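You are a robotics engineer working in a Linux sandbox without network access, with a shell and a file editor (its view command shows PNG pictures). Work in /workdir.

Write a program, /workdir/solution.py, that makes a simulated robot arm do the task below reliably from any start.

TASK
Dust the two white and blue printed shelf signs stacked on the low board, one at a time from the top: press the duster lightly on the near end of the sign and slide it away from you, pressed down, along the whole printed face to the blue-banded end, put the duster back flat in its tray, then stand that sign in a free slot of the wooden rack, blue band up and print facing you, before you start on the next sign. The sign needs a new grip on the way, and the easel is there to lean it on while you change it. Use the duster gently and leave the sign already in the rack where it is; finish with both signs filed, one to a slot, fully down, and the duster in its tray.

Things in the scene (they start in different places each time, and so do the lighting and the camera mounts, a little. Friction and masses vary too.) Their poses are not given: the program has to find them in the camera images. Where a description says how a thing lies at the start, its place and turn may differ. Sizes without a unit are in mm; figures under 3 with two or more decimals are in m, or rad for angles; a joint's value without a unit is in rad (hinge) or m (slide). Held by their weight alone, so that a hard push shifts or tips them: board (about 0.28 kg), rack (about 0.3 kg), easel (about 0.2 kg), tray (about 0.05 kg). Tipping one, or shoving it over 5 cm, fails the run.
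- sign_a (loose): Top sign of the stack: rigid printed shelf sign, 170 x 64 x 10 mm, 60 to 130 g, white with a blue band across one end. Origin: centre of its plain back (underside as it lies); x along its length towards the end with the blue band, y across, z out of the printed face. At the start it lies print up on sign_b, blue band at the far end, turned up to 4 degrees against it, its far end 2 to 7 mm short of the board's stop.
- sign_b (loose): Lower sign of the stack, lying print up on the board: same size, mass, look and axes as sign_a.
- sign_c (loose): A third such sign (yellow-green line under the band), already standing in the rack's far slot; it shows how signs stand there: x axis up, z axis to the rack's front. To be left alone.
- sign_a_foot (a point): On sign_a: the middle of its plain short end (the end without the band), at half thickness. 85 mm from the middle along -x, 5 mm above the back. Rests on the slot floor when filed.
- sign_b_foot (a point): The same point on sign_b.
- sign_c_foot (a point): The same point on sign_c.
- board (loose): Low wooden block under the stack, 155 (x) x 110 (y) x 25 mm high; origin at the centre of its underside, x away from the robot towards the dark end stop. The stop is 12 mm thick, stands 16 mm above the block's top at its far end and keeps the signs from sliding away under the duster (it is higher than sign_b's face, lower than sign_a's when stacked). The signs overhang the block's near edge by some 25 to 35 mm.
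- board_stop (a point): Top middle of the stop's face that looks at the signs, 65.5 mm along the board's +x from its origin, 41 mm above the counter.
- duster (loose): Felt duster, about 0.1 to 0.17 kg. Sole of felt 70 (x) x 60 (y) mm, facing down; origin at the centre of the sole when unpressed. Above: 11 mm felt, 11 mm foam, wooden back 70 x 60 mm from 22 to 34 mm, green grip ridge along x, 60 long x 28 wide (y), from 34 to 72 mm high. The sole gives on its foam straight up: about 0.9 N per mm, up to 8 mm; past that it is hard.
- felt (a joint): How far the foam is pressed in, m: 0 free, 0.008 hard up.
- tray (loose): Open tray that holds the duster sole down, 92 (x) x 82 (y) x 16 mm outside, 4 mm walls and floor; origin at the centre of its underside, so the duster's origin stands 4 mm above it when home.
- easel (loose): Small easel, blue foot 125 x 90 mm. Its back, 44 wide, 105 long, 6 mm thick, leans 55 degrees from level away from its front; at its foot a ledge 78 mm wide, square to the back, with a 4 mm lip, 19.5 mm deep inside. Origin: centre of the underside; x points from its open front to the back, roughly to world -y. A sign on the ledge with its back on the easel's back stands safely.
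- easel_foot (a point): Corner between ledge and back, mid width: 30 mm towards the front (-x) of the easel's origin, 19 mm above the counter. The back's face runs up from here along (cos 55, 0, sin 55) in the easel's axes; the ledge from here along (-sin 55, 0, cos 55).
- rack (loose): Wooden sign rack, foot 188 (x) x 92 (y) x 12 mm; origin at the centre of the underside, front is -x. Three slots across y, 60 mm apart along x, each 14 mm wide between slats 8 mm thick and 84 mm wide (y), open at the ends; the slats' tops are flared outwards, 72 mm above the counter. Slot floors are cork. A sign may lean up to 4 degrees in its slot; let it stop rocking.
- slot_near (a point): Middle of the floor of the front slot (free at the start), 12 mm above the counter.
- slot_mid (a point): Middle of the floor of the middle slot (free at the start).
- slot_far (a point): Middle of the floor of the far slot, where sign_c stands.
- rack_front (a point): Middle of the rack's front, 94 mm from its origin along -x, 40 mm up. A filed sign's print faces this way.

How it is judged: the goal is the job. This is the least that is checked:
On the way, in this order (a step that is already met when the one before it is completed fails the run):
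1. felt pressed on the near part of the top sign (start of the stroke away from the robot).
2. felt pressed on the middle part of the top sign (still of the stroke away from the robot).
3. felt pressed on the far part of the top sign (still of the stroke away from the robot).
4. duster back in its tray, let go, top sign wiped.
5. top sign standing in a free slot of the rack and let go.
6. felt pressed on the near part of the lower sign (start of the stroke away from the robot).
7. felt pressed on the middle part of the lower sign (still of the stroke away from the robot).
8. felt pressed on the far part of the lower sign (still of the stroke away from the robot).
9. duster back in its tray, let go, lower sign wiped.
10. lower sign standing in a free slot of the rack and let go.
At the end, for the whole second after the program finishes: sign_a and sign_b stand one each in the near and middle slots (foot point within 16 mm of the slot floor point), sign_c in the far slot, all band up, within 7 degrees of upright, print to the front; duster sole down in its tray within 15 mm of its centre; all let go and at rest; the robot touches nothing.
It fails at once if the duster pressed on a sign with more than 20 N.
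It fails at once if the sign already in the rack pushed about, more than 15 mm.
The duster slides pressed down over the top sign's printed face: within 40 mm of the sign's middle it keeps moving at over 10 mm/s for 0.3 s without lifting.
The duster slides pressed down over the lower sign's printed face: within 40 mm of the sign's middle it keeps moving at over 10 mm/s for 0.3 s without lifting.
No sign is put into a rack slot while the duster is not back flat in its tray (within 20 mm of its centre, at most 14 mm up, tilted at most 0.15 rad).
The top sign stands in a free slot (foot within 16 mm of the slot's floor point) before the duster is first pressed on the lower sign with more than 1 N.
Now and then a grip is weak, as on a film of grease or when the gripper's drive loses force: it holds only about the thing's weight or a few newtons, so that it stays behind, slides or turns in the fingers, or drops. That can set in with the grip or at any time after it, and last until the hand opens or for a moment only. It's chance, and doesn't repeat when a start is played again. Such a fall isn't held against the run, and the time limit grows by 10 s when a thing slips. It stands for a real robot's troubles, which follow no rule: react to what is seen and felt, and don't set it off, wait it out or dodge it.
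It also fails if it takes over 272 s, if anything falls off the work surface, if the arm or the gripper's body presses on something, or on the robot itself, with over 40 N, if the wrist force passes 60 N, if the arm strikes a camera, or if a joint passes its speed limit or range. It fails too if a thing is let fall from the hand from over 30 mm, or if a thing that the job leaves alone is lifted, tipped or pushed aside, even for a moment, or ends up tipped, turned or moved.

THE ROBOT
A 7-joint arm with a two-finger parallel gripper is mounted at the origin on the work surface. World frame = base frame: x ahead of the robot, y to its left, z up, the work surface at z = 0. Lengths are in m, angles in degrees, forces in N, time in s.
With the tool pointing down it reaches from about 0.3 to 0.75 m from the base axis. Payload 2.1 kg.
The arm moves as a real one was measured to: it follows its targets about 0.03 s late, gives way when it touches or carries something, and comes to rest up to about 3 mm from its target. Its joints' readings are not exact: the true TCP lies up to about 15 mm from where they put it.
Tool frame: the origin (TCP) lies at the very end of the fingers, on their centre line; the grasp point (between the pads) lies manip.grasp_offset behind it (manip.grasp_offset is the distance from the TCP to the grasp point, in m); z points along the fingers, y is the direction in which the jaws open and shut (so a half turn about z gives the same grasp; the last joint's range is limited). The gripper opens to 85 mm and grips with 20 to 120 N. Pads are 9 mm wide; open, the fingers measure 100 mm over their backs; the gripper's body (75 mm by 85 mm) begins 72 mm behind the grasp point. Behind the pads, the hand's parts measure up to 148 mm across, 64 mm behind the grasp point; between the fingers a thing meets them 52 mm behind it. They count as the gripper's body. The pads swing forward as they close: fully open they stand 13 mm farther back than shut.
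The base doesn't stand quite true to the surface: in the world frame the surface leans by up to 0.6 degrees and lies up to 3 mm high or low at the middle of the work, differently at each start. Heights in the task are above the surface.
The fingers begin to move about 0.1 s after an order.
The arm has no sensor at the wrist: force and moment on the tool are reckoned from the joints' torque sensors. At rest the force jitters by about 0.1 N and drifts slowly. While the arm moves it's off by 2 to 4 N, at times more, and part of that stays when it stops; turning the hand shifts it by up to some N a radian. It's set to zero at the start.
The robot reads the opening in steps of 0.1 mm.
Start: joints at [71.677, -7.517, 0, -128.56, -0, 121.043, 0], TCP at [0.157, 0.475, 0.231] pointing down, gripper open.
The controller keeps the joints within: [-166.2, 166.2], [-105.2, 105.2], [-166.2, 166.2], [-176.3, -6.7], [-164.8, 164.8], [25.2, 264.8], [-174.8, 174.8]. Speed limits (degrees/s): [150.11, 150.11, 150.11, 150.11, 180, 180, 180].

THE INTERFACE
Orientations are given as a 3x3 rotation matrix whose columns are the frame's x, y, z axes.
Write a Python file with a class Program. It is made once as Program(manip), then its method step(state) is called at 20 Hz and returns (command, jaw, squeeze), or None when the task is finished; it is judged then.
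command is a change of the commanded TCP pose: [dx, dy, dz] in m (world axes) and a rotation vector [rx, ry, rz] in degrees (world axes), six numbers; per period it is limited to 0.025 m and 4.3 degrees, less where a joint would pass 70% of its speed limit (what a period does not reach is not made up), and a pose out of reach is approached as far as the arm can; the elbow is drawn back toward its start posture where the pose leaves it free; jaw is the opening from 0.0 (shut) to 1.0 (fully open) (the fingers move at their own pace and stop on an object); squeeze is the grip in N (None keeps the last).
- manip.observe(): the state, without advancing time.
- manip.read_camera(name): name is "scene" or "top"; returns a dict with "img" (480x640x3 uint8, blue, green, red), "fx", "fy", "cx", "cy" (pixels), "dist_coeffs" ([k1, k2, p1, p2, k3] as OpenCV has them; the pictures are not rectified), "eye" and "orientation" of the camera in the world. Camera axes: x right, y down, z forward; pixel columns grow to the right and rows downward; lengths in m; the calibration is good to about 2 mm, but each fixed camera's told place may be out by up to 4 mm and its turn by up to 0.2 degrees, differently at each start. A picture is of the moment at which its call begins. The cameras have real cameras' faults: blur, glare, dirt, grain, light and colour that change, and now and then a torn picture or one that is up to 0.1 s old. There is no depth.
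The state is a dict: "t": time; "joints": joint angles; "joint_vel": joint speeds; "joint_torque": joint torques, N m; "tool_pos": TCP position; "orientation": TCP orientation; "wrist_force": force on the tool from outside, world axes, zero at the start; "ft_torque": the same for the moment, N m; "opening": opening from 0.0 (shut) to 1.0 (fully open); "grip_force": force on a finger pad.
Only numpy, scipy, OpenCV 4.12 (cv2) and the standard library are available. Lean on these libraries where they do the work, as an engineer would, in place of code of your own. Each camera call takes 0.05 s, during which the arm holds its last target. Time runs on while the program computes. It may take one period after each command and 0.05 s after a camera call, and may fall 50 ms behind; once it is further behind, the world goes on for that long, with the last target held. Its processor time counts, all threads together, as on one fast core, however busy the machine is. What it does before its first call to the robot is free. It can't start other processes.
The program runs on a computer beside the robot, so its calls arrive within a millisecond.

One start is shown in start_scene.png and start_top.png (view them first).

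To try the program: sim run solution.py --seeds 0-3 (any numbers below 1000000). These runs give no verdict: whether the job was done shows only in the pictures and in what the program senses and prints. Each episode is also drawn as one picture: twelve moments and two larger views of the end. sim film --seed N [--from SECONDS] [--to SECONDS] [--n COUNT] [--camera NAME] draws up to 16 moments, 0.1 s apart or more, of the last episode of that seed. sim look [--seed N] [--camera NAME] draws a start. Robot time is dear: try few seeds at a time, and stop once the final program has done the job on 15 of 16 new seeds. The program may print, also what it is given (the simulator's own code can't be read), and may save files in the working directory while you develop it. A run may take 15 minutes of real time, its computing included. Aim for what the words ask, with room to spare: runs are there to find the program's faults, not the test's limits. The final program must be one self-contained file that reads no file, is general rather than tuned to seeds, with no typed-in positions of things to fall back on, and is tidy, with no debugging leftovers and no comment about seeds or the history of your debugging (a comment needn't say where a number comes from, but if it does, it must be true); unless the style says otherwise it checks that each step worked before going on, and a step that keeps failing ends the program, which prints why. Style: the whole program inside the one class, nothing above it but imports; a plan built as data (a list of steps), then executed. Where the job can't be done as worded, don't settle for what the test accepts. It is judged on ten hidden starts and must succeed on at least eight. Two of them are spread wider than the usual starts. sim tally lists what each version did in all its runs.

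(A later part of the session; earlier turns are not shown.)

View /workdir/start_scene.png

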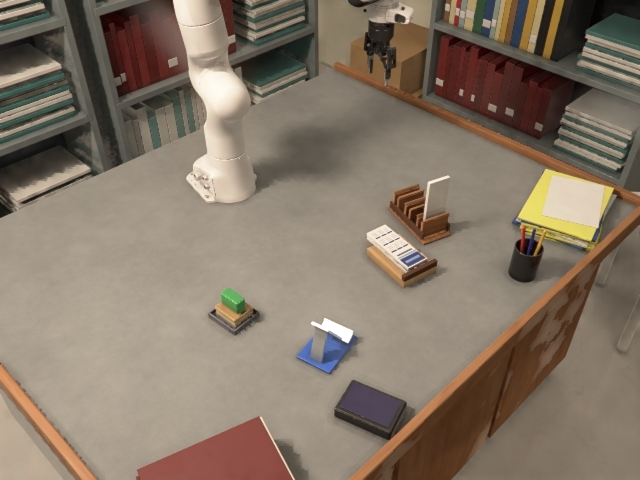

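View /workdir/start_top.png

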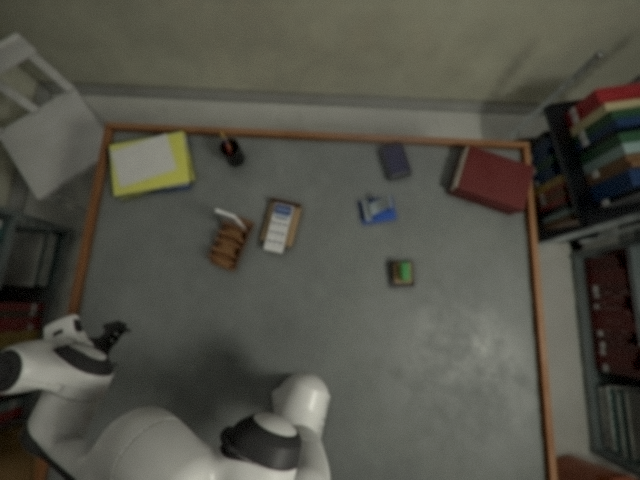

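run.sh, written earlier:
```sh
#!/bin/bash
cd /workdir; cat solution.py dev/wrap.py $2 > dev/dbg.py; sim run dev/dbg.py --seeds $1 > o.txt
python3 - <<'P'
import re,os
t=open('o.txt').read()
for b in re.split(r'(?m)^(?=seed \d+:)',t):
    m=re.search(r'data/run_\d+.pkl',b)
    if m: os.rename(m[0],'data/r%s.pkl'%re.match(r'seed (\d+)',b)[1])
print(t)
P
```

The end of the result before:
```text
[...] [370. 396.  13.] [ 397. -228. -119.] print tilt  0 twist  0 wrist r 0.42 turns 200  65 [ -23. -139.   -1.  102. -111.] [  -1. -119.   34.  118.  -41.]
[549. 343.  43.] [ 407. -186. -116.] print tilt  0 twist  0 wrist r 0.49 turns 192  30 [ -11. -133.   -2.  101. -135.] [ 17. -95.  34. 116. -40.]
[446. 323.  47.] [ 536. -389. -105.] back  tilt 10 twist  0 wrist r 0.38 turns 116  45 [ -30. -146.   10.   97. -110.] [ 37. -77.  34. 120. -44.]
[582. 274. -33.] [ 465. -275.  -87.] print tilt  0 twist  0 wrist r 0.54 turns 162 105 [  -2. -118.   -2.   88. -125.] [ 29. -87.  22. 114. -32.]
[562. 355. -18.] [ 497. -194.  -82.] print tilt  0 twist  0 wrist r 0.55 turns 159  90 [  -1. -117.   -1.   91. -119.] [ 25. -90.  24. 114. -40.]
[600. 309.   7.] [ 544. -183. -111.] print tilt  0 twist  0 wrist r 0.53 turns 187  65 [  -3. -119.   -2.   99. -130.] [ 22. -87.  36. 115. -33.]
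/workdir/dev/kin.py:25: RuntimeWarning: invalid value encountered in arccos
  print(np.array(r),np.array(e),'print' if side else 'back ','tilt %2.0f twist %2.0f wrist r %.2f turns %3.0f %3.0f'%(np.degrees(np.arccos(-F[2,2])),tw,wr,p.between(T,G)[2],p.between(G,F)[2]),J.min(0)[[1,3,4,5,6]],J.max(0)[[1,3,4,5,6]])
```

```bash
cd /workdir && cat > dev/one.py <<'P'


_Dbg = Program
class Program(_Dbg):
    TRIES=2
    def build_plan(s):
        s.once=True
        return [p for p in super().build_plan() if 'dusting' not in p.stage]
    def inspect(s,n):
        if s.once:
            s.once=False
            yield from s.move(s.raised(s.aim,.06))
            P=s.pose((0,0,-.012)); a=25 if s.things['rack'][0,3]>.57 else -25; s.in_hand=P@s.pose(pitch=a)@np.linalg.inv(P)@s.in_hand; print('   INJECT turn',a)
        yield from super().inspect(n)
P
dev/run.sh 8,210,302 dev/one.py | grep -v "calibration at\|survey\|data/\|pick the\|lean the"; for s in 8 210 302; do python3 dev/show.py $s | grep " file \| inspect "; echo; done
```

```text
seed 8: ran (109.02 s, 6.67 s of it while the program computed)
  peaks (forces smoothed over 0.04 s; joint_speed as a share of its limit): {'wrist_N': 8.32, 'joint_speed': 0.58}
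  printed:
     38.9 s  filing sign_a: take the sign by its top
     47.6 s  filing sign_a: see how the sign sits in the fingers
       INJECT turn -25
     54.2 s  filing sign_a: stand the sign in the rack
     81.0 s  filing sign_b: take the sign by its top
     89.7 s  filing sign_b: see how the sign sits in the fingers
     94.4 s  filing sign_b: stand the sign in the rack
    103.5 s  finish: check the result
       final [0.69, 0.73, 0.72, 0.75]
       moved {'rack': 0.8, 'sign_c': 0.6, 'board': 0.7, 'easel': 0.9, 'tray': 0.4}
    Both signs are dusted and filed.
seed 210: ran (118.68 s, 7.13 s of it while the program computed)
  peaks (forces smoothed over 0.04 s; joint_speed as a share of its limit): {'wrist_N': 7.85, 'joint_speed': 0.56}
  printed:
     41.4 s  filing sign_a: take the sign by its top
     49.6 s  filing sign_a: see how the sign sits in the fingers
       INJECT turn 25
     58.3 s  filing sign_a: stand the sign in the rack
     87.0 s  filing sign_b: take the sign by its top
     95.2 s  filing sign_b: see how the sign sits in the fingers
    101.7 s  filing sign_b: stand the sign in the rack
    113.4 s  finish: check the result
       final [0.71, 0.74, 0.8, 0.79]
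       moved {'rack': 0.8, 'sign_c': 1.1, 'board': 0.5, 'easel': 1.4, 'tray': 0.0}
    Both signs are dusted and filed.
seed 302: ran (117.07 s, 6.67 s of it while the program computed)
  peaks (forces smoothed over 0.04 s; joint_speed as a share of its limit): {'wrist_N': 8.88, 'joint_speed': 0.52}
  printed:
     43.8 s  filing sign_a: take the sign by its top
     52.2 s  filing sign_a: see how the sign sits in the fingers
       INJECT turn -25
     59.6 s  filing sign_a: stand the sign in the rack
     87.9 s  filing sign_b: take the sign by its top
     96.3 s  filing sign_b: see how the sign sits in the fingers
    102.9 s  filing sign_b: stand the sign in the rack
    112.4 s  finish: check the result
       final [0.85, 0.79, 0.8, 0.8]
       moved {'rack': 0.2, 'sign_c': 0.9, 'board': 0.8, 'easel': 0.3, 'tray': 0.0}
    Both signs are dusted and filed.
seed 8 drawn, picture: /workdir/pics/film_74_8.png
seed 210 drawn, picture: /workdir/pics/film_74_210.png
seed 302 drawn, picture: /workdir/pics/film_74_302.png
3 run

52.5 inspect    sight [-0.2 -0. ] -> [-0.1 -0. ]
52.5 inspect  choose sign_a [ 3.5 28.6  0.3] [  0.1   0.9 -23.8] score 0.77 0.24s
54.2 inspect    sight [-0.2 -0.1] -> [-0.1 -0.1]
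54.2 inspect  choose sign_a [2.1 0.2 0.5] [-0.   0.1 -0.1] score 0.90 0.32s
57.2 file    sight [-0.3 -0. ] -> [-0.2 -0. ]
57.2 file  fit rack [-0.   0.2  0. ] [ 0.   0.  -0.1] 0.13s
61.2 file feel False left 1.3
62.0 file feel True left 16.8
64.0 file    sight [-0.2 -0.1] -> [-0.2 -0.1]
64.0 file  choose sign_a [ 0.8 -1.7 -1.8] [-0.   1.3 -0.2] score 0.87 0.26s
64.0 file confirm sign_a 0.87
94.4 inspect    sight [-0.2 -0.1] -> [-0.1 -0.1]
94.4 inspect  choose sign_b [-0.8 -2.   0.1] [0.  0.1 0.2] score 0.83 0.30s
96.7 file    sight [-0.2  0. ] -> [-0.1  0. ]
96.7 file  fit rack [0.1 0.3 0. ] [ 0.   0.  -0.1] 0.12s
100.6 file feel False left 1.5
101.5 file feel True left 16.7
103.5 file    sight [-0.4 -0.2] -> [-0.3 -0.2]
103.5 file  choose sign_b [ 0.9 -2.7 -1.6] [0.  0.7 0.1] score 0.84 0.24s
103.5 file confirm sign_b 0.84

56.2 inspect  choose sign_a [  4.1 -26.9  -0.1] [ 0.   0.7 25.4] score 0.91 0.29s
58.3 inspect    sight [ 0.2 -0. ] -> [ 0.1 -0. ]
58.3 inspect  choose sign_a [-0.7 -0.2  0.3] [ 0.   0.4 -0.6] score 0.95 0.32s
62.7 file    sight [ 0.  -0.2] -> [ 0.  -0.1]
62.7 file  fit rack [-0.2  0.1  0. ] [ 0.  0. -0.] 0.10s
66.6 file feel False left 1.1
67.5 file feel True left 13.9
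69.6 file    sight [-0.  -0.3] -> [-0.  -0.2]
69.6 file  choose sign_a [-1.  -1.3 -0.7] [ 0.   1.2 -0.7] score 0.69 0.25s
69.6 file confirm sign_a 0.69
101.7 inspect    sight [0.1 0.2] -> [0.1 0.2]
101.7 inspect  choose sign_b [-1.9  0.8  0.7] [ 0.   0.3 -0.3] score 0.94 0.30s
106.3 file    sight [-0.1 -0.1] -> [-0.1 -0.1]
106.3 file  fit rack [-0.1  0.1  0. ] [ 0.  0. -0.] 0.10s
110.4 file feel False left 1.3
111.3 file feel True left 14.2
113.4 file    sight [-0.1 -0.2] -> [-0.1 -0.2]
113.4 file  choose sign_b [-1.1 -1.3 -0.7] [ 0.   1.3 -0.5] score 0.53 0.27s
113.4 file confirm sign_b 0.53

57.8 inspect    sight [-0.5 -0.3] -> [-0.2 -0.1]
57.8 inspect  choose sign_a [ 5.5 29.2 -0. ] [  0.5   0.2 -25.9] score 0.81 0.30s
59.6 inspect    sight [-0.1 -0. ] -> [-0.1 -0. ]
59.6 inspect  choose sign_a [0.8 0.  0.3] [0.  0.1 0.1] score 0.93 0.26s
62.3 file    sight [0.  0.3] -> [0.  0.1]
62.3 file  fit rack [ 0.2 -0.6  0. ] [ 0.  0. -0.] 0.08s
66.3 file feel False left 1.5
67.1 file feel True left 14.6
69.2 file    sight [0.1 0. ] -> [0.1 0. ]
69.2 file  choose sign_a [-1.  -2.8 -0.4] [-0.  -0.3 -0.2] score 0.90 0.14s
69.2 file confirm sign_a 0.90
102.9 inspect    sight [ 0.1 -0. ] -> [ 0. -0.]
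102.9 inspect  choose sign_b [-1.4 -0.6  0.2] [-0.   0.  -0.1] score 0.88 0.26s
105.6 file    sight [-0.   0.1] -> [-0.   0.1]
105.6 file  fit rack [-0.1  0.1  0. ] [ 0.  0. -0.] 0.08s
109.4 file feel False left 1.5
110.3 file feel True left 14.0
112.4 file    sight [0.  0.1] -> [0.  0.1]
112.4 file  choose sign_b [-1.5 -4.  -0.8] [-0.  -0.3 -0.5] score 0.88 0.14s
112.4 file confirm sign_b 0.88
```

```bash
cd /workdir && md5sum solution.py; sim run solution.py --seeds 400-403 | tee x1.txt | grep -v "s  calibration at\|s  survey\|s  dusting\|s  filing\|drawn"
```

```text
c3b083a5ef8acd481444e71852d94843  solution.py
seed 400: ran (167.78 s, 11.38 s of it while the program computed)
  peaks (forces smoothed over 0.04 s; joint_speed as a share of its limit): {'wrist_N': 8.82, 'joint_speed': 0.54}
  printed:
    163.6 s  finish: check the result
    Both signs are dusted and filed.
seed 401: ran (178.54 s, 11.19 s of it while the program computed)
  peaks (forces smoothed over 0.04 s; joint_speed as a share of its limit): {'wrist_N': 7.92, 'joint_speed': 0.63}
  printed:
     59.2 s  Trouble: the grip is weak.
    174.6 s  finish: check the result
    Both signs are dusted and filed.
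seed 402: ran (163.58 s, 11.28 s of it while the program computed)
  peaks (forces smoothed over 0.04 s; joint_speed as a share of its limit): {'wrist_N': 7.99, 'joint_speed': 0.52}
  printed:
    159.7 s  finish: check the result
    Both signs are dusted and filed.
seed 403: ran (166.14 s, 11.39 s of it while the program computed)
  peaks (forces smoothed over 0.04 s; joint_speed as a share of its limit): {'wrist_N': 7.4, 'joint_speed': 0.59}
  printed:
    161.9 s  finish: check the result
    Both signs are dusted and filed.
4 run
```

```bash
cd /workdir && sim run solution.py --seeds 404-407 | tee x2.txt | grep -v "s  calibration at\|s  survey\|s  dusting\|s  filing\|drawn"
```

```text
seed 404: ran (162.54 s, 12.39 s of it while the program computed)
  peaks (forces smoothed over 0.04 s; joint_speed as a share of its limit): {'wrist_N': 8.64, 'joint_speed': 0.56}
  printed:
    158.3 s  finish: check the result
    Both signs are dusted and filed.
seed 405: ran (165.27 s, 11.67 s of it while the program computed)
  peaks (forces smoothed over 0.04 s; joint_speed as a share of its limit): {'wrist_N': 8.83, 'joint_speed': 0.52}
  printed:
     30.2 s  Trouble: the grip is weak.
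    160.9 s  finish: check the result
    Both signs are dusted and filed.
seed 406: ran (168.38 s, 11.73 s of it while the program computed)
  peaks (forces smoothed over 0.04 s; joint_speed as a share of its limit): {'wrist_N': 8.79, 'joint_speed': 0.55}
  printed:
    164.1 s  finish: check the result
    Both signs are dusted and filed.
seed 407: ran (169.35 s, 11.8 s of it while the program computed)
  peaks (forces smoothed over 0.04 s; joint_speed as a share of its limit): {'wrist_N': 8.39, 'joint_speed': 0.53}
  printed:
    165.1 s  finish: check the result
    Both signs are dusted and filed.
4 run
```

```bash
cd /workdir && sim run solution.py --seeds 408-411 | tee x3.txt | grep -v "s  calibration at\|s  survey\|s  dusting\|s  filing\|drawn"
```

```text
seed 408: ran (185.34 s, 11.09 s of it while the program computed)
  peaks (forces smoothed over 0.04 s; joint_speed as a share of its limit): {'wrist_N': 8.61, 'joint_speed': 0.52}
  printed:
     59.6 s  Trouble: the grip is weak.
     66.6 s  Trouble: the grip is weak.
    181.1 s  finish: check the result
    Both signs are dusted and filed.
seed 409: ran (176.27 s, 11.57 s of it while the program computed)
  peaks (forces smoothed over 0.04 s; joint_speed as a share of its limit): {'wrist_N': 8.52, 'joint_speed': 0.54}
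  printed:
    172.3 s  finish: check the result
    Both signs are dusted and filed.
seed 410: ran (169.66 s, 11.61 s of it while the program computed)
  peaks (forces smoothed over 0.04 s; joint_speed as a share of its limit): {'wrist_N': 7.87, 'joint_speed': 0.55}
  printed:
    165.5 s  finish: check the result
    Both signs are dusted and filed.
seed 411: ran (7.27 s, 1.07 s of it while the program computed)
  peaks (forces smoothed over 0.04 s; joint_speed as a share of its limit): {'wrist_N': 0.99, 'joint_speed': 0.07}
  printed:
      0.1 s  Trouble: the tray is not in sight.
      1.8 s  Trouble: the tray is not in sight.
      3.5 s  Trouble: the tray is not in sight.
    Giving up: 'find the things' failed 4 times; the last time, the tray is not in sight.
4 run
```

```bash
cd /workdir && sim look --seed 411 --camera top; sim look --seed 411 --camera scene; cat dev/t2.py; ls dev data | head -80
```

```text
picture: /workdir/pics/look_5.png
picture: /workdir/pics/look_6.png
import os; os.environ['OMP_NUM_THREADS']=os.environ['OPENBLAS_NUM_THREADS']='1'
import sys,pickle,time,glob,numpy as np,cv2
sys.path.insert(0,'.'); from solution import Program
from types import SimpleNamespace as NS
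from multiprocessing import Pool
np.set_printoptions(precision=0,suppress=True,linewidth=200)
f=lambda T:np.r_[T[:2,3]*1000,np.degrees(np.arctan2(-T[0,1],T[1,1]))]
def one(s):
    d=pickle.load(open(f'data/s{s}.pkl','rb'));P=Program(NS(read_camera=lambda c:d[c].pop()));P.state=d['st'];P.aim=P.sent=P.tool()
    M=[];se=P.search
    def x(*a): r=se(*a);M.append(r[0]);return r
    P.search=x;list(P.survey());o=f'{s} '+' '.join(str(f(P.things[n])) for n in('easel','tray','rack','board'))+f' {np.array(M[::2])*100}'
    bg=P.best_grip;G=[]
    def b(n,g,de=()):
        t=time.time();r=bg(n,g,de);G.append(([i for i,k in enumerate(g) if k is r][0],[round(P.trouble(p@r,n)) for p in(P.things[n],*de)],round(time.time()-t,1)));return r
    P.best_grip=b;P.forces=[np.zeros(3)]
    next(P.take_duster());next(P.take_flat('sign_a'));P.things['sign_a']=P.in_slot(P.things['rack'],0);next(P.take_flat('sign_b'));P.things['sign_b']=P.on_easel();next(P.take_top('sign_b'))
    return o+str(G)
print('\n'.join(Pool(4).map(one,range(int(sys.argv[1]),int(sys.argv[2])))))
data:
keep
load_37.pkl
load_58.pkl
p2.pkl
poses.pkl
r0.pkl
r10.pkl
r100.pkl
r101.pkl
r102.pkl
r103.pkl
r13.pkl
r2.pkl
r20.pkl
r21.pkl
r210.pkl
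r22.pkl
r23.pkl
r2_first.pkl
r3.pkl
r302.pkl
r4.pkl
r5.pkl
r7.pkl
r8.pkl
r9.pkl
rel
s0.pkl
s1.pkl
s10.pkl
s11.pkl
s12.pkl
s13.pkl
s14.pkl
s15.pkl
s2.pkl
s3.pkl
s4.pkl
s5.pkl
s6.pkl
s7.pkl
s8.pkl
s9.pkl

dev:
a1.py
a2.py
a3.py
before_inspect.py
big.py
cap.py
dbg.py
ed.py
ends.py
film.sh
ik.py
inj.py
inj2.py
kin.py
lg.py
mont.py
one.py
opt.py
opth.py
pa.py
pitch.py
pitch2.py
pitch3.py
probe.py
rel.py
run.sh
show.py
t1.py
t2.py
vis.py
wrap.py
z.py
```

View /workdir/pics/look_5.png

View /workdir/pics/look_6.png

```bash
cd /workdir && cat dev/cap.py; df -h . | tail -1
```

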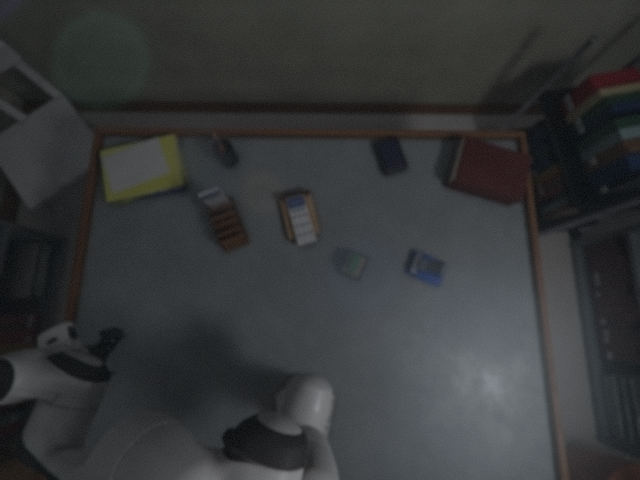

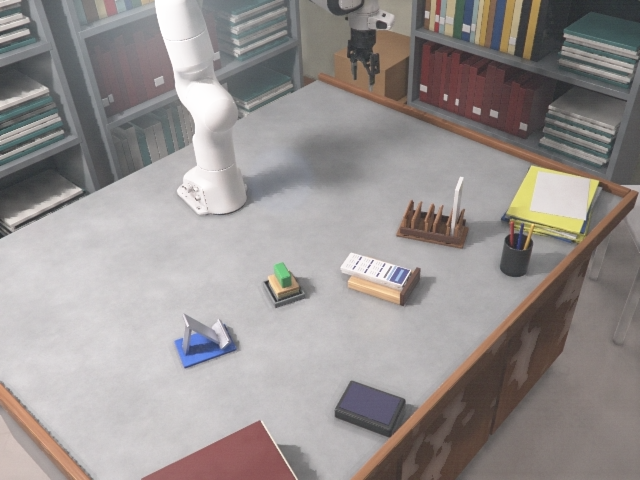

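```text
import numpy as np, pickle, os, time
class Program:
    def __init__(s, manip):
        s.m=manip
    def step(s, st):
        d={'scene':[s.m.read_camera('scene') for i in range(6)],'top':[s.m.read_camera('top') for i in range(6)],'st':st}
        n='data/cap_%d.pkl'%time.time_ns()
        pickle.dump(d,open(n,'wb'))
        print(n)
        return None
/dev/vda        252G  4.1G   78G   5% /
```

```bash
cd /workdir && time sim run dev/cap.py --seeds 411,500-579 > cap.txt; tail -2 cap.txt; python3 - <<'P'
import re,os
t=open('cap.txt').read();n=0
for b in re.split(r'(?m)^(?=seed \d+:)',t):
    m=re.search(r'data/cap_\d+.pkl',b)
    if m: os.rename(m[0],'data/s%s.pkl'%re.match(r'seed (\d+)',b)[1]);n+=1
print(n)
P
```

```text
    data/cap_1799224971319507420.pkl
81 run
81

real	2m29.717s
user	0m0.020s
sys	0m0.008s
```

```bash
cd /workdir && cp solution.py dev/old_survey.py && PYTHONPATH=dev python3 - <<'P'
from ed import *
edit("        masks = self.colour_masks(views[1])\n        origin","        origin")
edit('''            guesses = [self.pose((*spot, 0), facing + turn) for spot in self.patches(views[1], masks[cue], height)[:6]
                       for turn in range(-60, 61, 15)]
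''','''            spots = []
            for view in reversed(views):  # glare may hide a thing's colour from either camera
                spots += [spot for spot in self.patches(view, self.colour_masks(view)[cue], height)[:6]
                          if all(np.linalg.norm(spot - other) > 0.025 for other in spots)]
            guesses = [self.pose((*spot, 0), facing + turn) for spot in spots for turn in range(-60, 61, 15)]
''')
P
cat > dev/t3.py <<'P'
import os; os.environ['OMP_NUM_THREADS']=os.environ['OPENBLAS_NUM_THREADS']='1'
import sys,pickle,time,numpy as np
sys.path.insert(0,'.'); from solution import Program
from types import SimpleNamespace as NS
from multiprocessing import Pool
np.set_printoptions(precision=0,suppress=True,linewidth=200)
f=lambda T:'%4d %4d %4d|'%(*T[:2,3]*1000,np.degrees(np.arctan2(-T[0,1],T[1,1])))
def one(s):
    d=pickle.load(open(f'data/s{s}.pkl','rb'));P=Program(NS(read_camera=lambda c:d[c].pop()));P.state=d['st'];P.aim=P.sent=P.tool()
    M=[];se=P.search
    def x(*a): r=se(*a);M.append(int(r[0]*100));return r
    P.search=x; t=time.process_time()
    try: list(P.survey())
    except Exception as e: return f'{s} FAIL {e} {M}'
    t=time.process_time()-t
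    o=f'{s} '+''.join(f(P.things[n]) for n in('easel','tray','rack','board'))+f' {M[::2]}'
    o+=str([int(100*P.agreement(P.first_views[:1],P.bodies(),n)) for n in('easel','duster','rack','sign_a')])+str([int(100*P.agreement(P.first_views,P.bodies(),n)) for n in('duster','sign_c')])
    try: o+=str([int(1000*np.linalg.norm(P.free_spot(n)-P.things[n][:3,3])) for n in('rack','easel','tray')])
    except Exception as e: o+=f' NOSPOT {e}'
    bg=P.best_grip;G=[]
    def b(n,g,de=()):
        r=bg(n,g,de);G.append(round(sum(P.trouble(p@r,n) for p in(P.things[n],*de))));return r
    P.best_grip=b;P.forces=[np.zeros(3)]
    try: next(P.take_duster());next(P.take_flat('sign_a'));P.things['sign_a']=P.in_slot(P.things['rack'],0);next(P.take_flat('sign_b'));P.things['sign_b']=P.on_easel();next(P.take_top('sign_b'))
    except Exception as e: G.append(str(e))
    return o+str(G)+' %.1fs'%t+('' if P.is_in_tray() else ' NOTINTRAY')
print('\n'.join(Pool(4).map(one,[411]+list(range(500,580)) if len(sys.argv)<2 else map(int,sys.argv[1:]))))
P
time python3 dev/t3.py
```

```text
411  414 -409 -112| 424 -156  -23| 568  284   23| 599   30   15| [72, 65, 79, 85][70, 78, 78, 91][68, 85][116, 123, 113][0, 0, 0, 0] 1.8s
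500  460 -450 -114| 512 -105  -14| 467  331   38| 643   78  -17| [79, 81, 76, 83][76, 82, 74, 92][81, 83][122, 121, 116][0, 0, 0, 0] 2.4s
501  499 -440  -80| 550  -66  -26| 513  306   11| 598   92   26| [74, 76, 84, 79][85, 84, 86, 92][82, 83][116, 121, 115][0, 0, 0, 0] 2.2s
502  608 -119  -79| 435 -279   -9| 484  366   33| 622  105   23| [72, 76, 80, 76][80, 80, 79, 90][79, 84][119, 118, 109][0, 0, 0, 0] 2.3s
503  448 -276  -84| 516 -146  -27| 501  242   17| 554   52  -13| [71, 77, 82, 83][74, 82, 78, 92][82, 81][154, 123, 117][0, 0, 0, 0] 1.9s
504  445 -269 -102| 554 -396   -5| 484  246   -9| 616   53    3| [62, 76, 74, 83][60, 70, 79, 90][75, 81][121, 126, 107][0, 0, 0, 0] 2.1s
505  454 -120  -82| 562 -370  -12| 397  362   47| 541  125   34| [75, 78, 80, 78][78, 71, 78, 89][72, 83][119, 127, 110][0, 0, 0, 0] 2.0s
506  497 -328 -110| 619 -124  -32| 468  363   42| 522  118   -6| [74, 77, 83, 82][68, 79, 78, 91][76, 80][120, 119, 116][0, 0, 0, 0] 2.1s
507  499 -198  -99| 457 -363    1| 394  398    6| 519  122    2| [77, 79, 82, 81][70, 75, 76, 90][77, 80][119, 124, 117][0, 0, 0, 0] 2.0s
508  546 -444 -103| 501 -111   -6| 395  430   37| 524  135    2| [79, 74, 80, 83][81, 84, 84, 92][80, 84][120, 124, 111][0, 0, 0, 0] 2.5s
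509  486 -177 -113| 491 -354  -22| 473  402   35| 551   92   22| [77, 75, 83, 79][79, 84, 83, 90][80, 84][122, 123, 116][0, 0, 0, 0] 2.0s
510  586 -314  -92| 508  -97   -3| 509  292    1| 619   95    1| [70, 69, 81, 77][82, 77, 86, 89][75, 70][136, 121, 118][0, 0, 0, 0] 2.2s
511  588 -299  -91| 426 -363  -15| 571  260  -11| 545  -70   14| [76, 72, 85, 86][75, 78, 81, 89][75, 82][114, 124, 109][0, 0, 0, 0] 1.9s
512  504 -407 -123| 576 -229   -3| 567  326    8| 590  119   22| [79, 76, 80, 72][73, 77, 83, 90][76, 78][156, 121, 109][0, 0, 0, 0] 1.9s
513  455 -306  -73| 572 -206  -10| 506  386   19| 538  107   18| [79, 74, 75, 79][73, 79, 73, 91][77, 81][118, 125, 107][0, 0, 0, 0] 2.2s
514  656 -264  -94| 465 -266  -31| 519  293   -9| 646   70   19| [77, 73, 77, 81][75, 77, 71, 89][78, 83][123, 130, 112][0, 0, 0, 0] 2.0s
515  470 -263  -99| 624 -349   -1| 511  367    8| 633  -19  -13| [77, 76, 81, 80][76, 73, 72, 93][74, 76][127, 127, 109][0, 0, 0, 0] 2.1s
516  461  -98 -108| 462 -285  -22| 564  252  -22| 639   45    7| [81, 77, 82, 78][78, 81, 79, 90][81, 78][115, 122, 116][0, 0, 0, 0] 2.2s
517  559 -210  -72| 453 -438  -13| 374  371   17| 596   32  -17| [75, 76, 82, 75][78, 75, 78, 92][72, 82][121, 119, 109][0, 0, 0, 0] 2.0s
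518  444 -446 -129| 614 -159  -22| 545  364   -9| 627  152   28| [77, 70, 75, 84][76, 75, 69, 89][74, 78][123, 120, 114][0, 0, 0, 0] 2.1s
519  639 -299 -102| 477 -304  -25| 459  443    7| 606  -91   13| [72, 77, 82, 82][80, 83, 88, 91][80, 84][123, 150, 116][0, 0, 0, 0] 2.1s
520  504 -160 -101| 534 -369   -7| 512  395  -11| 597  134   19| [80, 77, 85, 80][80, 78, 79, 91][78, 81][120, 120, 116][0, 0, 0, 0] 1.9s
521  576 -201  -82| 428 -371  -27| 421  396   30| 613   58   -7| [72, 80, 75, 80][63, 80, 77, 89][82, 81][121, 126, 113][0, 0, 0, 0] 1.8s
522  650 -303  -72| 471 -169  -13| 389  400   26| 557  -33  -19| [75, 77, 71, 83][76, 78, 66, 92][79, 85][122, 120, 111][0, 0, 0, 0] 2.4s
523  413 -153  -89| 409 -296   -7| 466  244    5| 581  -45  -12| [79, 62, 84, 85][81, 79, 86, 92][70, 85][114, 134, 119][0, 0, 0, 0] 2.3s
524  444 -241  -90| 587 -298    0| 517  266    5| 568   42  -24| [80, 74, 80, 69][74, 72, 73, 61][73, 70][158, 125, 108][0, 0, 0, 0] 2.2s
525  524  -83 -102| 445 -436    0| 520  260   -4| 535   97   19| [80, 74, 76, 77][78, 70, 81, 90][76, 78][160, 131, 106][0, 0, 0, 0] 2.0s
526  416 -238 -110| 592 -298    2| 513  332    6| 545  -89   -4| [69, 75, 77, 81][70, 75, 79, 90][75, 77][122, 140, 133][0, 0, 0, 0] 2.5s
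527  565 -302  -92| 458 -161  -18| 467  293   -3| 556   72    6| [80, 75, 78, 75][77, 80, 80, 88][79, 74][132, 125, 116][0, 0, 0, 0] 2.3s
528  568 -213  -63| 459 -444    1| 520  385  -10| 629   42    5| [79, 82, 78, 74][83, 73, 77, 92][73, 68][119, 121, 114][0, 0, 0, 0] 1.9s
529  581 -366  -70| 414 -166    0| 451  317    0| 549  -30  -16| [74, 74, 78, 81][74, 77, 74, 91][75, 77][127, 121, 115][0, 0, 0, 0] 2.1s
530  509 -330 -105| 399 -204  -32| 421  419   16| 607  -85  -10| [79, 74, 82, 79][67, 81, 79, 90][79, 82][120, 130, 116][0, 0, 0, 0] 2.4s
531  612 -112 -116| 459 -371  -27| 420  359   23| 519  138    0| [78, 74, 77, 88][75, 77, 75, 92][79, 83][150, 123, 109][0, 0, 0, 0] 1.7s
532  429 -420  -90| 550 -255   -5| 444  303  -20| 581   77    6| [80, 77, 84, 78][83, 78, 84, 93][76, 88][118, 123, 107][0, 0, 0, 0] 2.2s
533  461 -115  -86| 508 -284  -11| 439  409    2| 529  100    0| [75, 76, 81, 85][77, 70, 77, 91][73, 80][119, 122, 118][0, 0, 0, 0] 1.9s
534  440 -338  -93| 527 -208   -1| 441  262    8| 565   82   -4| [73, 74, 71, 75][69, 72, 63, 92][75, 69][142, 125, 108][0, 0, 0, 0] 2.4s
535  549 -263 -115| 557  -89  -11| 459  392  -10| 532   88   -3| [75, 71, 70, 73][68, 77, 71, 87][79, 85][122, 122, 117][0, 0, 0, 0] 1.9s
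536  410 -318  -69| 565 -182   -5| 545  305    2| 603   77   30| [80, 75, 86, 83][85, 82, 80, 91][78, 81][115, 120, 115][0, 0, 0, 0] 2.1s
537  577 -150  -82| 409 -423  -26| 491  245   15| 618   58    4| [75, 70, 81, 81][68, 70, 79, 89][76, 74][145, 127, 108][0, 0, 0, 0] 1.9s
538  627 -260 -122| 456 -406   -8| 424  398    0| 540    0  -33| [71, 77, 87, 81][76, 79, 79, 93][79, 73][119, 119, 107][0, 0, 0, 0] 2.0s
539  442  -92  -69| 555 -245    1| 406  428   40| 577  101   -4| [79, 75, 79, 76][80, 75, 73, 92][73, 82][120, 129, 115][0, 0, 0, 0] 1.9s
540  478 -420 -104| 512 -174  -18| 461  434   -3| 561   18   -5| [81, 81, 81, 86][67, 80, 73, 90][80, 83][124, 121, 115][0, 0, 0, 0] 2.0s
541  583 -121  -89| 586 -328  -21| 414  363   -2| 580   69   21| [66, 73, 75, 74][58, 76, 80, 89][76, 82][123, 121, 116][0, 0, 0, 0] 2.2s
542  481 -424  -77| 554 -250  -10| 405  396   37| 632  100   15| [82, 76, 81, 80][82, 77, 78, 90][76, 78][119, 121, 110][0, 0, 0, 0] 2.2s
543  601 -301  -98| 650 -171  -18| 410  426   14| 533  -42   12| [76, 68, 85, 78][74, 74, 74, 89][73, 80][126, 122, 130][0, 0, 0, 0] 2.0s
544  467 -418 -119| 532 -266   -4| 503  306   -5| 514  146   13| [78, 75, 78, 81][75, 74, 74, 90][77, 81][163, 124, 106][0, 0, 0, 0] 2.0s
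545  454  -94  -93| 427 -322  -32| 550  401  -16| 646    4   22| [75, 78, 79, 74][64, 79, 82, 90][75, 72][122, 134, 119][0, 0, 0, 0] 1.8s
546  576 -385 -105| 423 -223  -12| 535  234   14| 621   50   18| [80, 75, 86, 82][68, 83, 81, 89][75, 88][142, 130, 109][0, 0, 0, 0] 1.9s
547  526 -213  -85| 466 -352  -15| 432  354    4| 611  136   -2| [64, 75, 76, 83][60, 74, 82, 92][76, 86][124, 124, 114][0, 0, 0, 0] 2.5s
548  477  -98  -94| 514 -247  -27| 438  381   12| 567   61   -6| [76, 67, 85, 77][79, 78, 83, 92][75, 86][121, 123, 118][0, 0, 0, 0] 2.1s
549  629 -314 -100| 455 -251  -10| 454  302   -1| 552  115    1| [73, 70, 78, 72][66, 66, 67, 87][72, 77][134, 131, 111][0, 0, 0, 0] 2.0s
550  414 -246  -90| 536 -382  -24| 501  332   18| 627  -53    8| [79, 77, 80, 80][76, 80, 83, 91][79, 81][122, 127, 107][0, 0, 0, 0] 2.2s
551  462 -305 -111| 599 -207   -4| 586  229  -17| 603   16  -21| [74, 71, 78, 67][71, 64, 67, 90][69, 75][147, 126, 119][0, 0, 0, 0] 2.1s
552  565 -198  -78| 392 -311   -8| 563  318   -5| 525   19   14| [73, 76, 83, 79][86, 75, 86, 90][76, 84][121, 125, 111][0, 0, 0, 0] 2.2s
553  535 -443  -80| 612 -113  -15| 481  353   20| 555   35  -10| [71, 74, 81, 82][82, 84, 86, 92][80, 84][120, 125, 114][0, 0, 0, 0] 2.2s
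554  445 -387  -82| 421 -169  -20| 553  222   16| 558   62    7| [73, 69, 74, 74][75, 77, 74, 91][74, 82][143, 125, 110][0, 0, 0, 0] 2.2s
555  411 -232 -110| 502 -387   -1| 424  458   37| 645  -32   15| [78, 70, 80, 82][68, 73, 75, 91][71, 85][113, 128, 108][0, 0, 0, 0] 2.1s
556  461 -474 -102| 527 -229    4| 512  314   20| 550   77   18| [78, 74, 84, 83][77, 81, 85, 93][76, 85][146, 120, 109][0, 0, 0, 0] 2.0s
557  438 -410 -106| 519  -82  -15| 472  227  -20| 630   85   33| [74, 82, 83, 84][69, 79, 82, 89][79, 86][119, 121, 114][0, 0, 0, 0] 2.1s
558  607 -117  -84| 526 -387  -12| 557  242  -24| 567   36    6| [72, 78, 76, 75][68, 72, 80, 90][77, 75][134, 127, 108][0, 0, 0, 0] 2.2s
559  490 -467 -106| 583 -199   -7| 551  320    9| 565   87    6| [75, 73, 84, 75][71, 74, 80, 92][74, 87][156, 120, 109][0, 0, 0, 0] 2.2s
560  452 -321  -95| 605 -220    0| 575  315  -10| 613   99    5| [77, 75, 75, 80][77, 77, 69, 91][76, 79][135, 123, 110][0, 0, 0, 0] 2.7s
561  615 -347  -85| 467 -209    1| 475  379   27| 616  105   26| [77, 70, 78, 78][73, 72, 73, 90][73, 79][118, 118, 109][0, 0, 0, 0] 2.0s
562  563 -431  -93| 565 -149  -22| 483  227   17| 599  -16  -20| [65, 75, 82, 80][54, 82, 79, 91][84, 84][153, 121, 117][0, 0, 0, 0] 1.9s
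563  415 -158  -97| 517 -314  -22| 418  358    0| 540  -29  -23| [73, 74, 86, 81][75, 82, 84, 90][76, 82][119, 140, 109][0, 0, 0, 0] 1.9s
564  557 -247  -90| 432 -291   -9| 471  451   15| 538  138    6| [79, 69, 84, 81][87, 83, 84, 92][79, 81][122, 127, 111][0, 0, 0, 0] 1.9s
565  437 -182  -88| 518 -349    4| 527  354   16| 648  -56  -22| [78, 73, 87, 81][83, 78, 82, 94][75, 89][124, 128, 118][0, 0, 0, 0] 2.0s
566  600 -305  -58| 409 -293  -20| 405  375  -10| 631  -51  -29| [82, 77, 79, 82][84, 78, 75, 93][76, 83][118, 131, 108][0, 0, 0, 0] 2.0s
567  451 -358  -77| 608 -161   -4| 448  412    7| 585   98   -5| [74, 75, 83, 83][80, 84, 87, 92][77, 76][122, 121, 111][0, 0, 0, 0] 1.9s
568  455 -122  -77| 464 -349  -15| 497  393   -9| 581  122   23| [82, 78, 80, 82][82, 78, 76, 91][81, 82][123, 128, 114][0, 0, 0, 0] 2.0s
569  405 -176 -104| 587 -284    2| 441  322    1| 547   59   29| [82, 83, 85, 89][76, 80, 77, 93][83, 84][122, 143, 114][0, 0, 0, 0] 1.8s
570  549  -66  -92| 606 -322   -8| 483  433   10| 543   99   -1| [77, 68, 84, 81][76, 73, 80, 91][71, 87][123, 124, 111][0, 0, 0, 0] 2.1s
571  410 -115 -104| 521 -231   -8| 420  369    5| 626  -90  -33| [75, 68, 74, 75][75, 77, 72, 92][76, 76][119, 135, 124][0, 0, 0, 0] 1.7s
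572  618 -264  -79| 393 -282   -1| 475  366   -2| 538   19    5| [70, 74, 86, 80][81, 81, 84, 91][77, 84][121, 126, 113][0, 0, 0, 0] 2.2s
573  570 -340  -88| 439 -258  -20| 427  316    2| 589  129    3| [75, 73, 81, 83][67, 81, 82, 90][82, 82][127, 130, 106][0, 0, 0, 0] 1.9s
574  549 -396 -126| 440 -226   -8| 473  446   20| 614  132   15| [77, 81, 79, 87][78, 84, 72, 91][80, 71][119, 131, 108][0, 0, 0, 0] 1.6s
575  612  -91  -76| 514 -417   -6| 397  388    6| 633  146   24| [82, 70, 82, 78][80, 72, 81, 91][71, 80][119, 122, 108][0, 0, 0, 0] 1.5s
576  466 -203  -71| 560 -378  -16| 531  319   -1| 565   82   11| [80, 75, 83, 86][82, 75, 73, 93][77, 79][120, 119, 110][0, 0, 0, 0] 1.8s
577  410 -340  -87| 426 -192   -1| 502  368   37| 541  -19  -18| [65, 69, 71, 77][61, 72, 70, 91][76, 82][122, 122, 116][0, 0, 0, 0] 2.4s
578  505 -137  -92| 470 -405    0| 474  385  -14| 600  103   26| [79, 81, 86, 82][81, 81, 79, 90][79, 72][120, 121, 110][0, 0, 0, 0] 2.3s
579  410 -176  -93| 508 -387  -30| 512  285  -26| 586  -51   -1| [78, 79, 81, 88][75, 80, 74, 90][79, 84][119, 137, 109][0, 0, 0, 0] 1.6s

real	0m59.598s
user	3m25.416s
sys	0m0.507s
```

```bash
cd /workdir && cat > dev/t4.py <<'P'
import sys,pickle,numpy as np,cv2
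sys.path.insert(0,'.'); from solution import Program
from types import SimpleNamespace as NS
s=sys.argv[1]
d=pickle.load(open(f'data/s{s}.pkl','rb'));P=Program(NS(read_camera=lambda c:d[c].pop()));P.state=d['st'];P.aim=P.sent=P.tool()
f=lambda T:'%.1f %.1f %.1f'%(*T[:2,3]*1000,np.degrees(np.arctan2(-T[0,1],T[1,1])))
se=P.search
def x(*a): r=se(*a);print('search %.2f'%r[0],f(r[1]));return r
P.search=x
list(P.survey())
for n in('board','sign_b','sign_a'): print(n,f(P.things[n]))
T=[]
for v in P.first_views:
    c=P.project(v,P.things['sign_a'][:3,3]).astype(int)-55
    im=cv2.resize(d[v.name][0]['img'][c[1]:c[1]+110,c[0]:c[0]+110],None,fx=6,fy=6,interpolation=cv2.INTER_CUBIC)
    for n,col in(('board',(0,255,0)),('sign_a',(0,0,255)),('sign_b',(255,0,255))):
        for q in P.project(v,P.corners(P.models[n][:1],P.things[n])[0][1::2]): cv2.circle(im,tuple(((q-c+.5)*6).astype(int).tolist()),2,col,-1)
    T.append(im)
cv2.imwrite('pics/show.png',np.hstack(T))
P.track(P.first_views[0],'sign_a');print('tracked',f(P.things['sign_a']),P.agreement(P.first_views[:1],P.bodies(),'sign_a'))
P
python3 dev/t4.py 524
```

View /workdir/pics/show.png

```text
search 0.80 442.7 -240.3 -90.0
search 0.81 442.7 -240.3 -93.0
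search 0.74 586.5 -298.3 -0.0
search 0.75 586.5 -298.3 -0.0
search 0.81 519.6 264.8 -0.0
search 0.84 519.6 264.8 6.0
search 0.70 567.5 47.0 -30.0
search 0.70 567.5 47.0 -27.0
board 568.4 42.5 -25.0
sign_b 540.5 54.7 -29.5
sign_a 543.0 60.4 -25.5
search 0.34 539.0 72.4 -35.5
tracked 538.4 63.5 -25.4 0.7757513478527912
```

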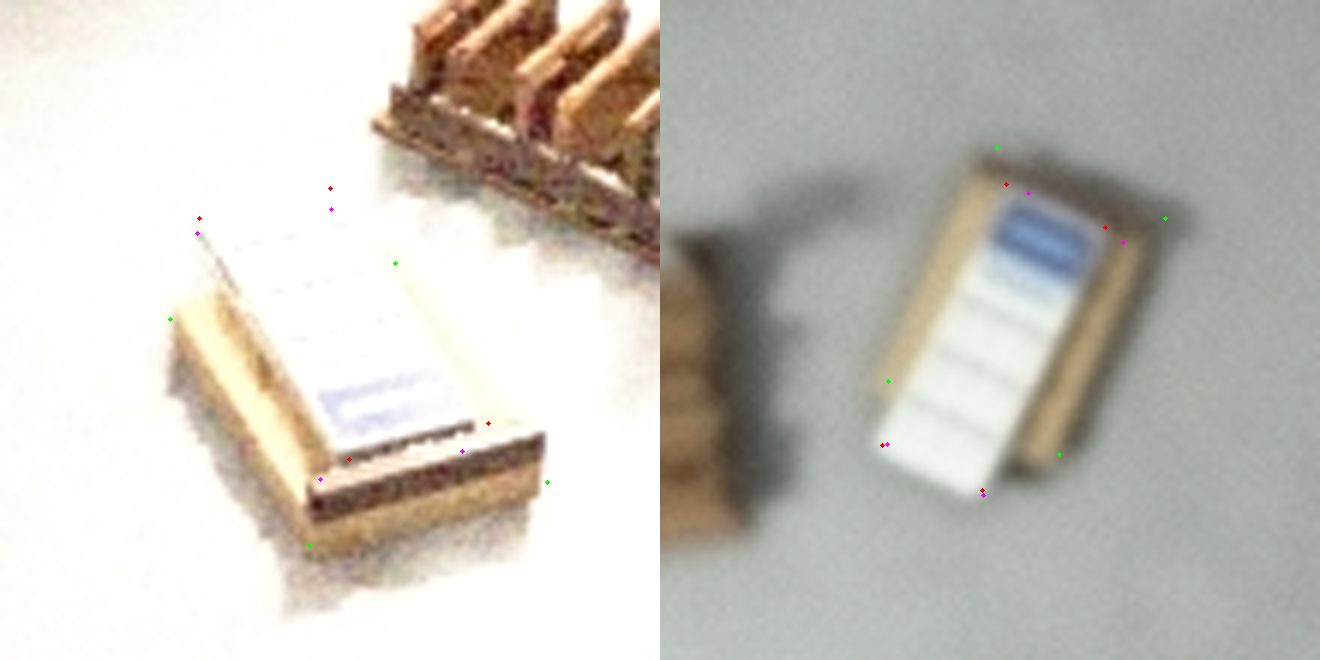

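```bash
cd /workdir && awk 'length>120{print FNR": "length}' solution.py; dev/run.sh 411,524 | grep -v "s  calibration at\|s  survey\|s  dusting\|s  filing\|data/"; python3 dev/show.py 524 | grep -v sight
```

```text
seed 411: ran (176.49 s, 12.94 s of it while the program computed)
  peaks (forces smoothed over 0.04 s; joint_speed as a share of its limit): {'wrist_N': 8.55, 'joint_speed': 0.53}
  printed:
     99.3 s  Trouble: the grip is weak.
    131.8 s  Trouble: the grip is weak.
    171.3 s  finish: check the result
       final [0.8, 0.82, 0.83, 0.69]
       moved {'rack': 0.8, 'sign_c': 0.2, 'board': 0.6, 'easel': 0.7, 'tray': 2.1}
    Both signs are dusted and filed.
seed 524: ran (201.65 s, 16.2 s of it while the program computed)
  peaks (forces smoothed over 0.04 s; joint_speed as a share of its limit): {'wrist_N': 8.71, 'joint_speed': 0.55}
  printed:
     44.2 s  Trouble: the duster slid during the stroke.
    105.5 s  Trouble: the grip is weak.
    196.6 s  finish: check the result
       final [0.66, 0.69, 0.65, 0.73]
       moved {'rack': 0.7, 'sign_c': 1.5, 'board': 1.1, 'easel': 0.7, 'tray': 0.5}
    Both signs are dusted and filed.
seed 411 drawn, picture: /workdir/pics/film_169_411.png
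seed 524 drawn, picture: /workdir/pics/film_169_524.png
2 run

9.3 calibrate_at feel True left 38.0
14.6 calibrate_at feel True left 16.6
19.4 calibrate_at feel True left 16.1
25.1 calibrate_at feel True left 18.2
25.8 measure_lying  choose sign_a [-4.3  0.6  0. ] [0.  0.  0.5] score 0.71 0.17s
25.8 measure_lying confirm sign_a 0.71
28.5 take_duster  choose duster [ 0.  -0.9  0. ] [ 0.   0.  -0.2] score 0.69 0.14s
28.5 take_duster confirm duster 0.69
31.2 take_duster grasp duster 26.7 36.8 [0.7 2.3 1.1] [ -29.1   33.     1.5 -101.6   -0.4  134.5  -24.1]
35.9 dust  choose duster [-0.9 -0.2 -0.1] [-0.  -1.3  0. ] score 0.69 0.33s
39.2 dust press depth 4.0 [-2.4 -0.8  6. ]
41.9 dust stroke Fz 5.2 5.7 6.2 depth [4.4 4.6] endF [-3.  -1.   5.5]
44.2 dust  choose duster [-2.4 -0.2 -0. ] [-0.  -1.2  0. ] score 0.70 0.47s
48.8 return_duster  choose duster [ 0.9 -0.2 -0.4] [-0.   0.7  0. ] score 0.73 0.47s
48.8 return_duster  fit tray [0.1 0.7 0. ] [ 0.   0.  -0.6] 0.06s
51.6 return_duster feel False left 2.1
53.7 return_duster  choose duster [ 1.8 -1.5  0. ] [-0.  -0.  -1.8] score 0.70 0.15s
53.7 return_duster confirm duster 0.70
54.1 measure_lying  choose sign_a [-0.7  1.7  0. ] [ 0.   0.  -1.2] score 0.78 0.17s
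54.1 measure_lying confirm sign_a 0.78
55.5 take_duster  choose duster [ 0.3 -0.5  0. ] [ 0.  0. -0.] score 0.68 0.13s
55.5 take_duster confirm duster 0.68
58.6 take_duster grasp duster 26.7 36.6 [1.1 1.3 0.3] [ -27.7   33.3   -0.1 -101.1    0.8  134.3  -24.3]
63.2 dust  choose duster [-1.1 -0.1 -0.1] [-0.  -1.6 -0. ] score 0.72 0.30s
66.5 dust press depth 4.0 [-1.4 -0.9  5. ]
69.2 dust stroke Fz 4.5 5.5 6.2 depth [4.4 4.6] endF [-1.1  1.6  5.9]
71.5 dust  choose duster [-1.6 -0.3 -0.1] [ 0.  -0.9  0. ] score 0.72 0.42s
75.2 return_duster  choose duster [ 1.2 -0.2 -0.5] [ 0.   0.9 -0. ] score 0.73 0.45s
75.2 return_duster  fit tray [-0.4  0.5  0. ] [ 0.   0.  -0.2] 0.06s
78.0 return_duster feel False left 1.6
80.0 return_duster  choose duster [ 1.4 -1.1  0. ] [ 0.  -0.  -0.8] score 0.70 0.15s
80.0 return_duster confirm duster 0.70
83.0 take_flat  choose sign_a [ 1.9 -0.2  0. ] [ 0.   0.  -0.2] score 0.76 0.19s
83.0 take_flat confirm sign_a 0.76
85.9 take_flat grasp sign_a 61.3 39.7 [1.2 1.5 1. ] [   3.7   17.9    2.  -128.1   -0.2  146.4   33.6]
91.0 lean  choose sign_a [ 1.  -0.  -0.6] [ 0.   0.3 -0. ] score 0.84 0.29s
94.8 lean feel False left 1.1
100.9 take_top  fit easel [-0.1  0.2  0. ] [0. 0. 0.] 0.08s
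100.9 take_top  fit sign_a [-0.1  0.5  1.3] [ 0.   1.4 -0. ] 0.06s
100.9 take_top confirm sign_a 0.87
103.7 take_top grasp sign_a 8.6 36.9 [ 1.5 -0.   2.6] [ -51.8   24.9    5.7 -102.3   23.4   99.2  -53.7]
107.9 take_top  fit easel [0.1 0.3 0. ] [0.  0.  0.1] 0.07s
107.9 take_top  fit sign_a [-0.1  0.4  1. ] [-0.   1.2  0. ] 0.05s
107.9 take_top confirm sign_a 0.85
110.7 take_top grasp sign_a 8.6 37.1 [1.6 0.4 1.5] [ -55.9   26.2   10.2 -100.9   21.9   98.2  -52.8]
117.5 inspect  choose sign_a [-2.5 -0.9  0.3] [ 0.  -0.1 -0.4] score 0.88 0.23s
121.0 file  fit rack [-0.2  1.2  0. ] [ 0.   0.  -0.1] 0.08s
124.8 file feel False left 1.5
125.6 file feel True left 16.5
127.6 file  choose sign_a [-1.  -1.2 -0.5] [ 0.  -0.2 -0.4] score 0.78 0.18s
127.6 file confirm sign_a 0.78
128.0 measure_lying  choose sign_b [-4.9  5.8  0. ] [0.  0.  5.7] score 0.85 0.12s
128.0 measure_lying confirm sign_b 0.85
131.8 take_duster  choose duster [ 0.8 -0.6  0. ] [ 0.  0. -0.] score 0.69 0.11s
131.8 take_duster confirm duster 0.69
134.6 take_duster grasp duster 26.7 36.8 [1.1 2.  1.5] [ -24.5   33.3   -3.5 -100.9    2.9  133.9  -26.5]
139.0 dust  choose duster [-1.9 -0.   0.2] [-0.  -1.6 -0. ] score 0.73 0.27s
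142.3 dust press depth 3.9 [-2.9 -0.9  5.7]
144.9 dust stroke Fz 3.3 4.8 6.1 depth [4.8 4.9] endF [-3.2  1.3  4.3]
147.2 dust  choose duster [-1.7 -0.3 -0.2] [ 0.  -1.3 -0. ] score 0.71 0.35s
150.6 return_duster  choose duster [ 0.2 -0.3 -0.4] [-0.   0.5  0. ] score 0.72 0.38s
150.6 return_duster  fit tray [-0.4  0.2  0. ] [ 0.   0.  -0.1] 0.05s
153.4 return_duster feel False left 1.3
155.4 return_duster  choose duster [ 2.5 -1.5  0. ] [ 0.   0.  -1.8] score 0.70 0.14s
155.4 return_duster confirm duster 0.70
158.4 take_flat  choose sign_b [-0.  -0.6  0. ] [0. 0. 0.] score 0.82 0.15s
158.4 take_flat confirm sign_b 0.82
161.2 take_flat grasp sign_b 61.3 39.9 [1.8 0.7 0.1] [   3.8   19.     1.8 -128.3   -0.7  147.4   30.8]
166.4 lean  choose sign_b [ 2.1 -0.  -0.4] [-0.  -0.5 -0. ] score 0.82 0.30s
170.4 lean feel False left 0.2
176.7 take_top  fit easel [-0.4  0.   0. ] [0. 0. 0.] 0.07s
176.7 take_top  fit sign_b [-0.3  1.4  1. ] [-0.   1.1 -0. ] 0.05s
176.7 take_top confirm sign_b 0.84
179.4 take_top grasp sign_b 8.6 36.9 [1.2 0.4 0.9] [ -51.7   24.9    6.  -102.1   22.8   99.1  -53.5]
186.3 inspect  choose sign_b [-2.8  0.4  0.6] [ 0.   0.  -0.6] score 0.88 0.23s
189.7 file  fit rack [-0.3  0.1  0. ] [ 0.   0.  -0.1] 0.09s
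193.6 file feel False left 1.6
194.4 file feel True left 16.3
196.6 file  choose sign_b [-0.9 -0.5 -0.6] [ 0.   0.4 -0.4] score 0.79 0.17s
196.6 file confirm sign_b 0.79
199.3 check_result  fit rack [ 0.7 -0.6  0. ] [ 0.   0.  -0.4] 0.15s
199.3 check_result  fit sign_c [-0.  -1.5 -0.3] [ 0.   0.2 -0. ] 0.15s
199.3 check_result  fit board [0.4 1.1 0. ] [ 0.   0.  -0.3] 0.09s
199.3 check_result  fit tray [ 0.6 -0.9  0. ] [0.  0.  0.2] 0.10s
199.3 check_result  fit duster [0.6 0.1 0. ] [ 0.  -0.  -0.1] 0.10s
```

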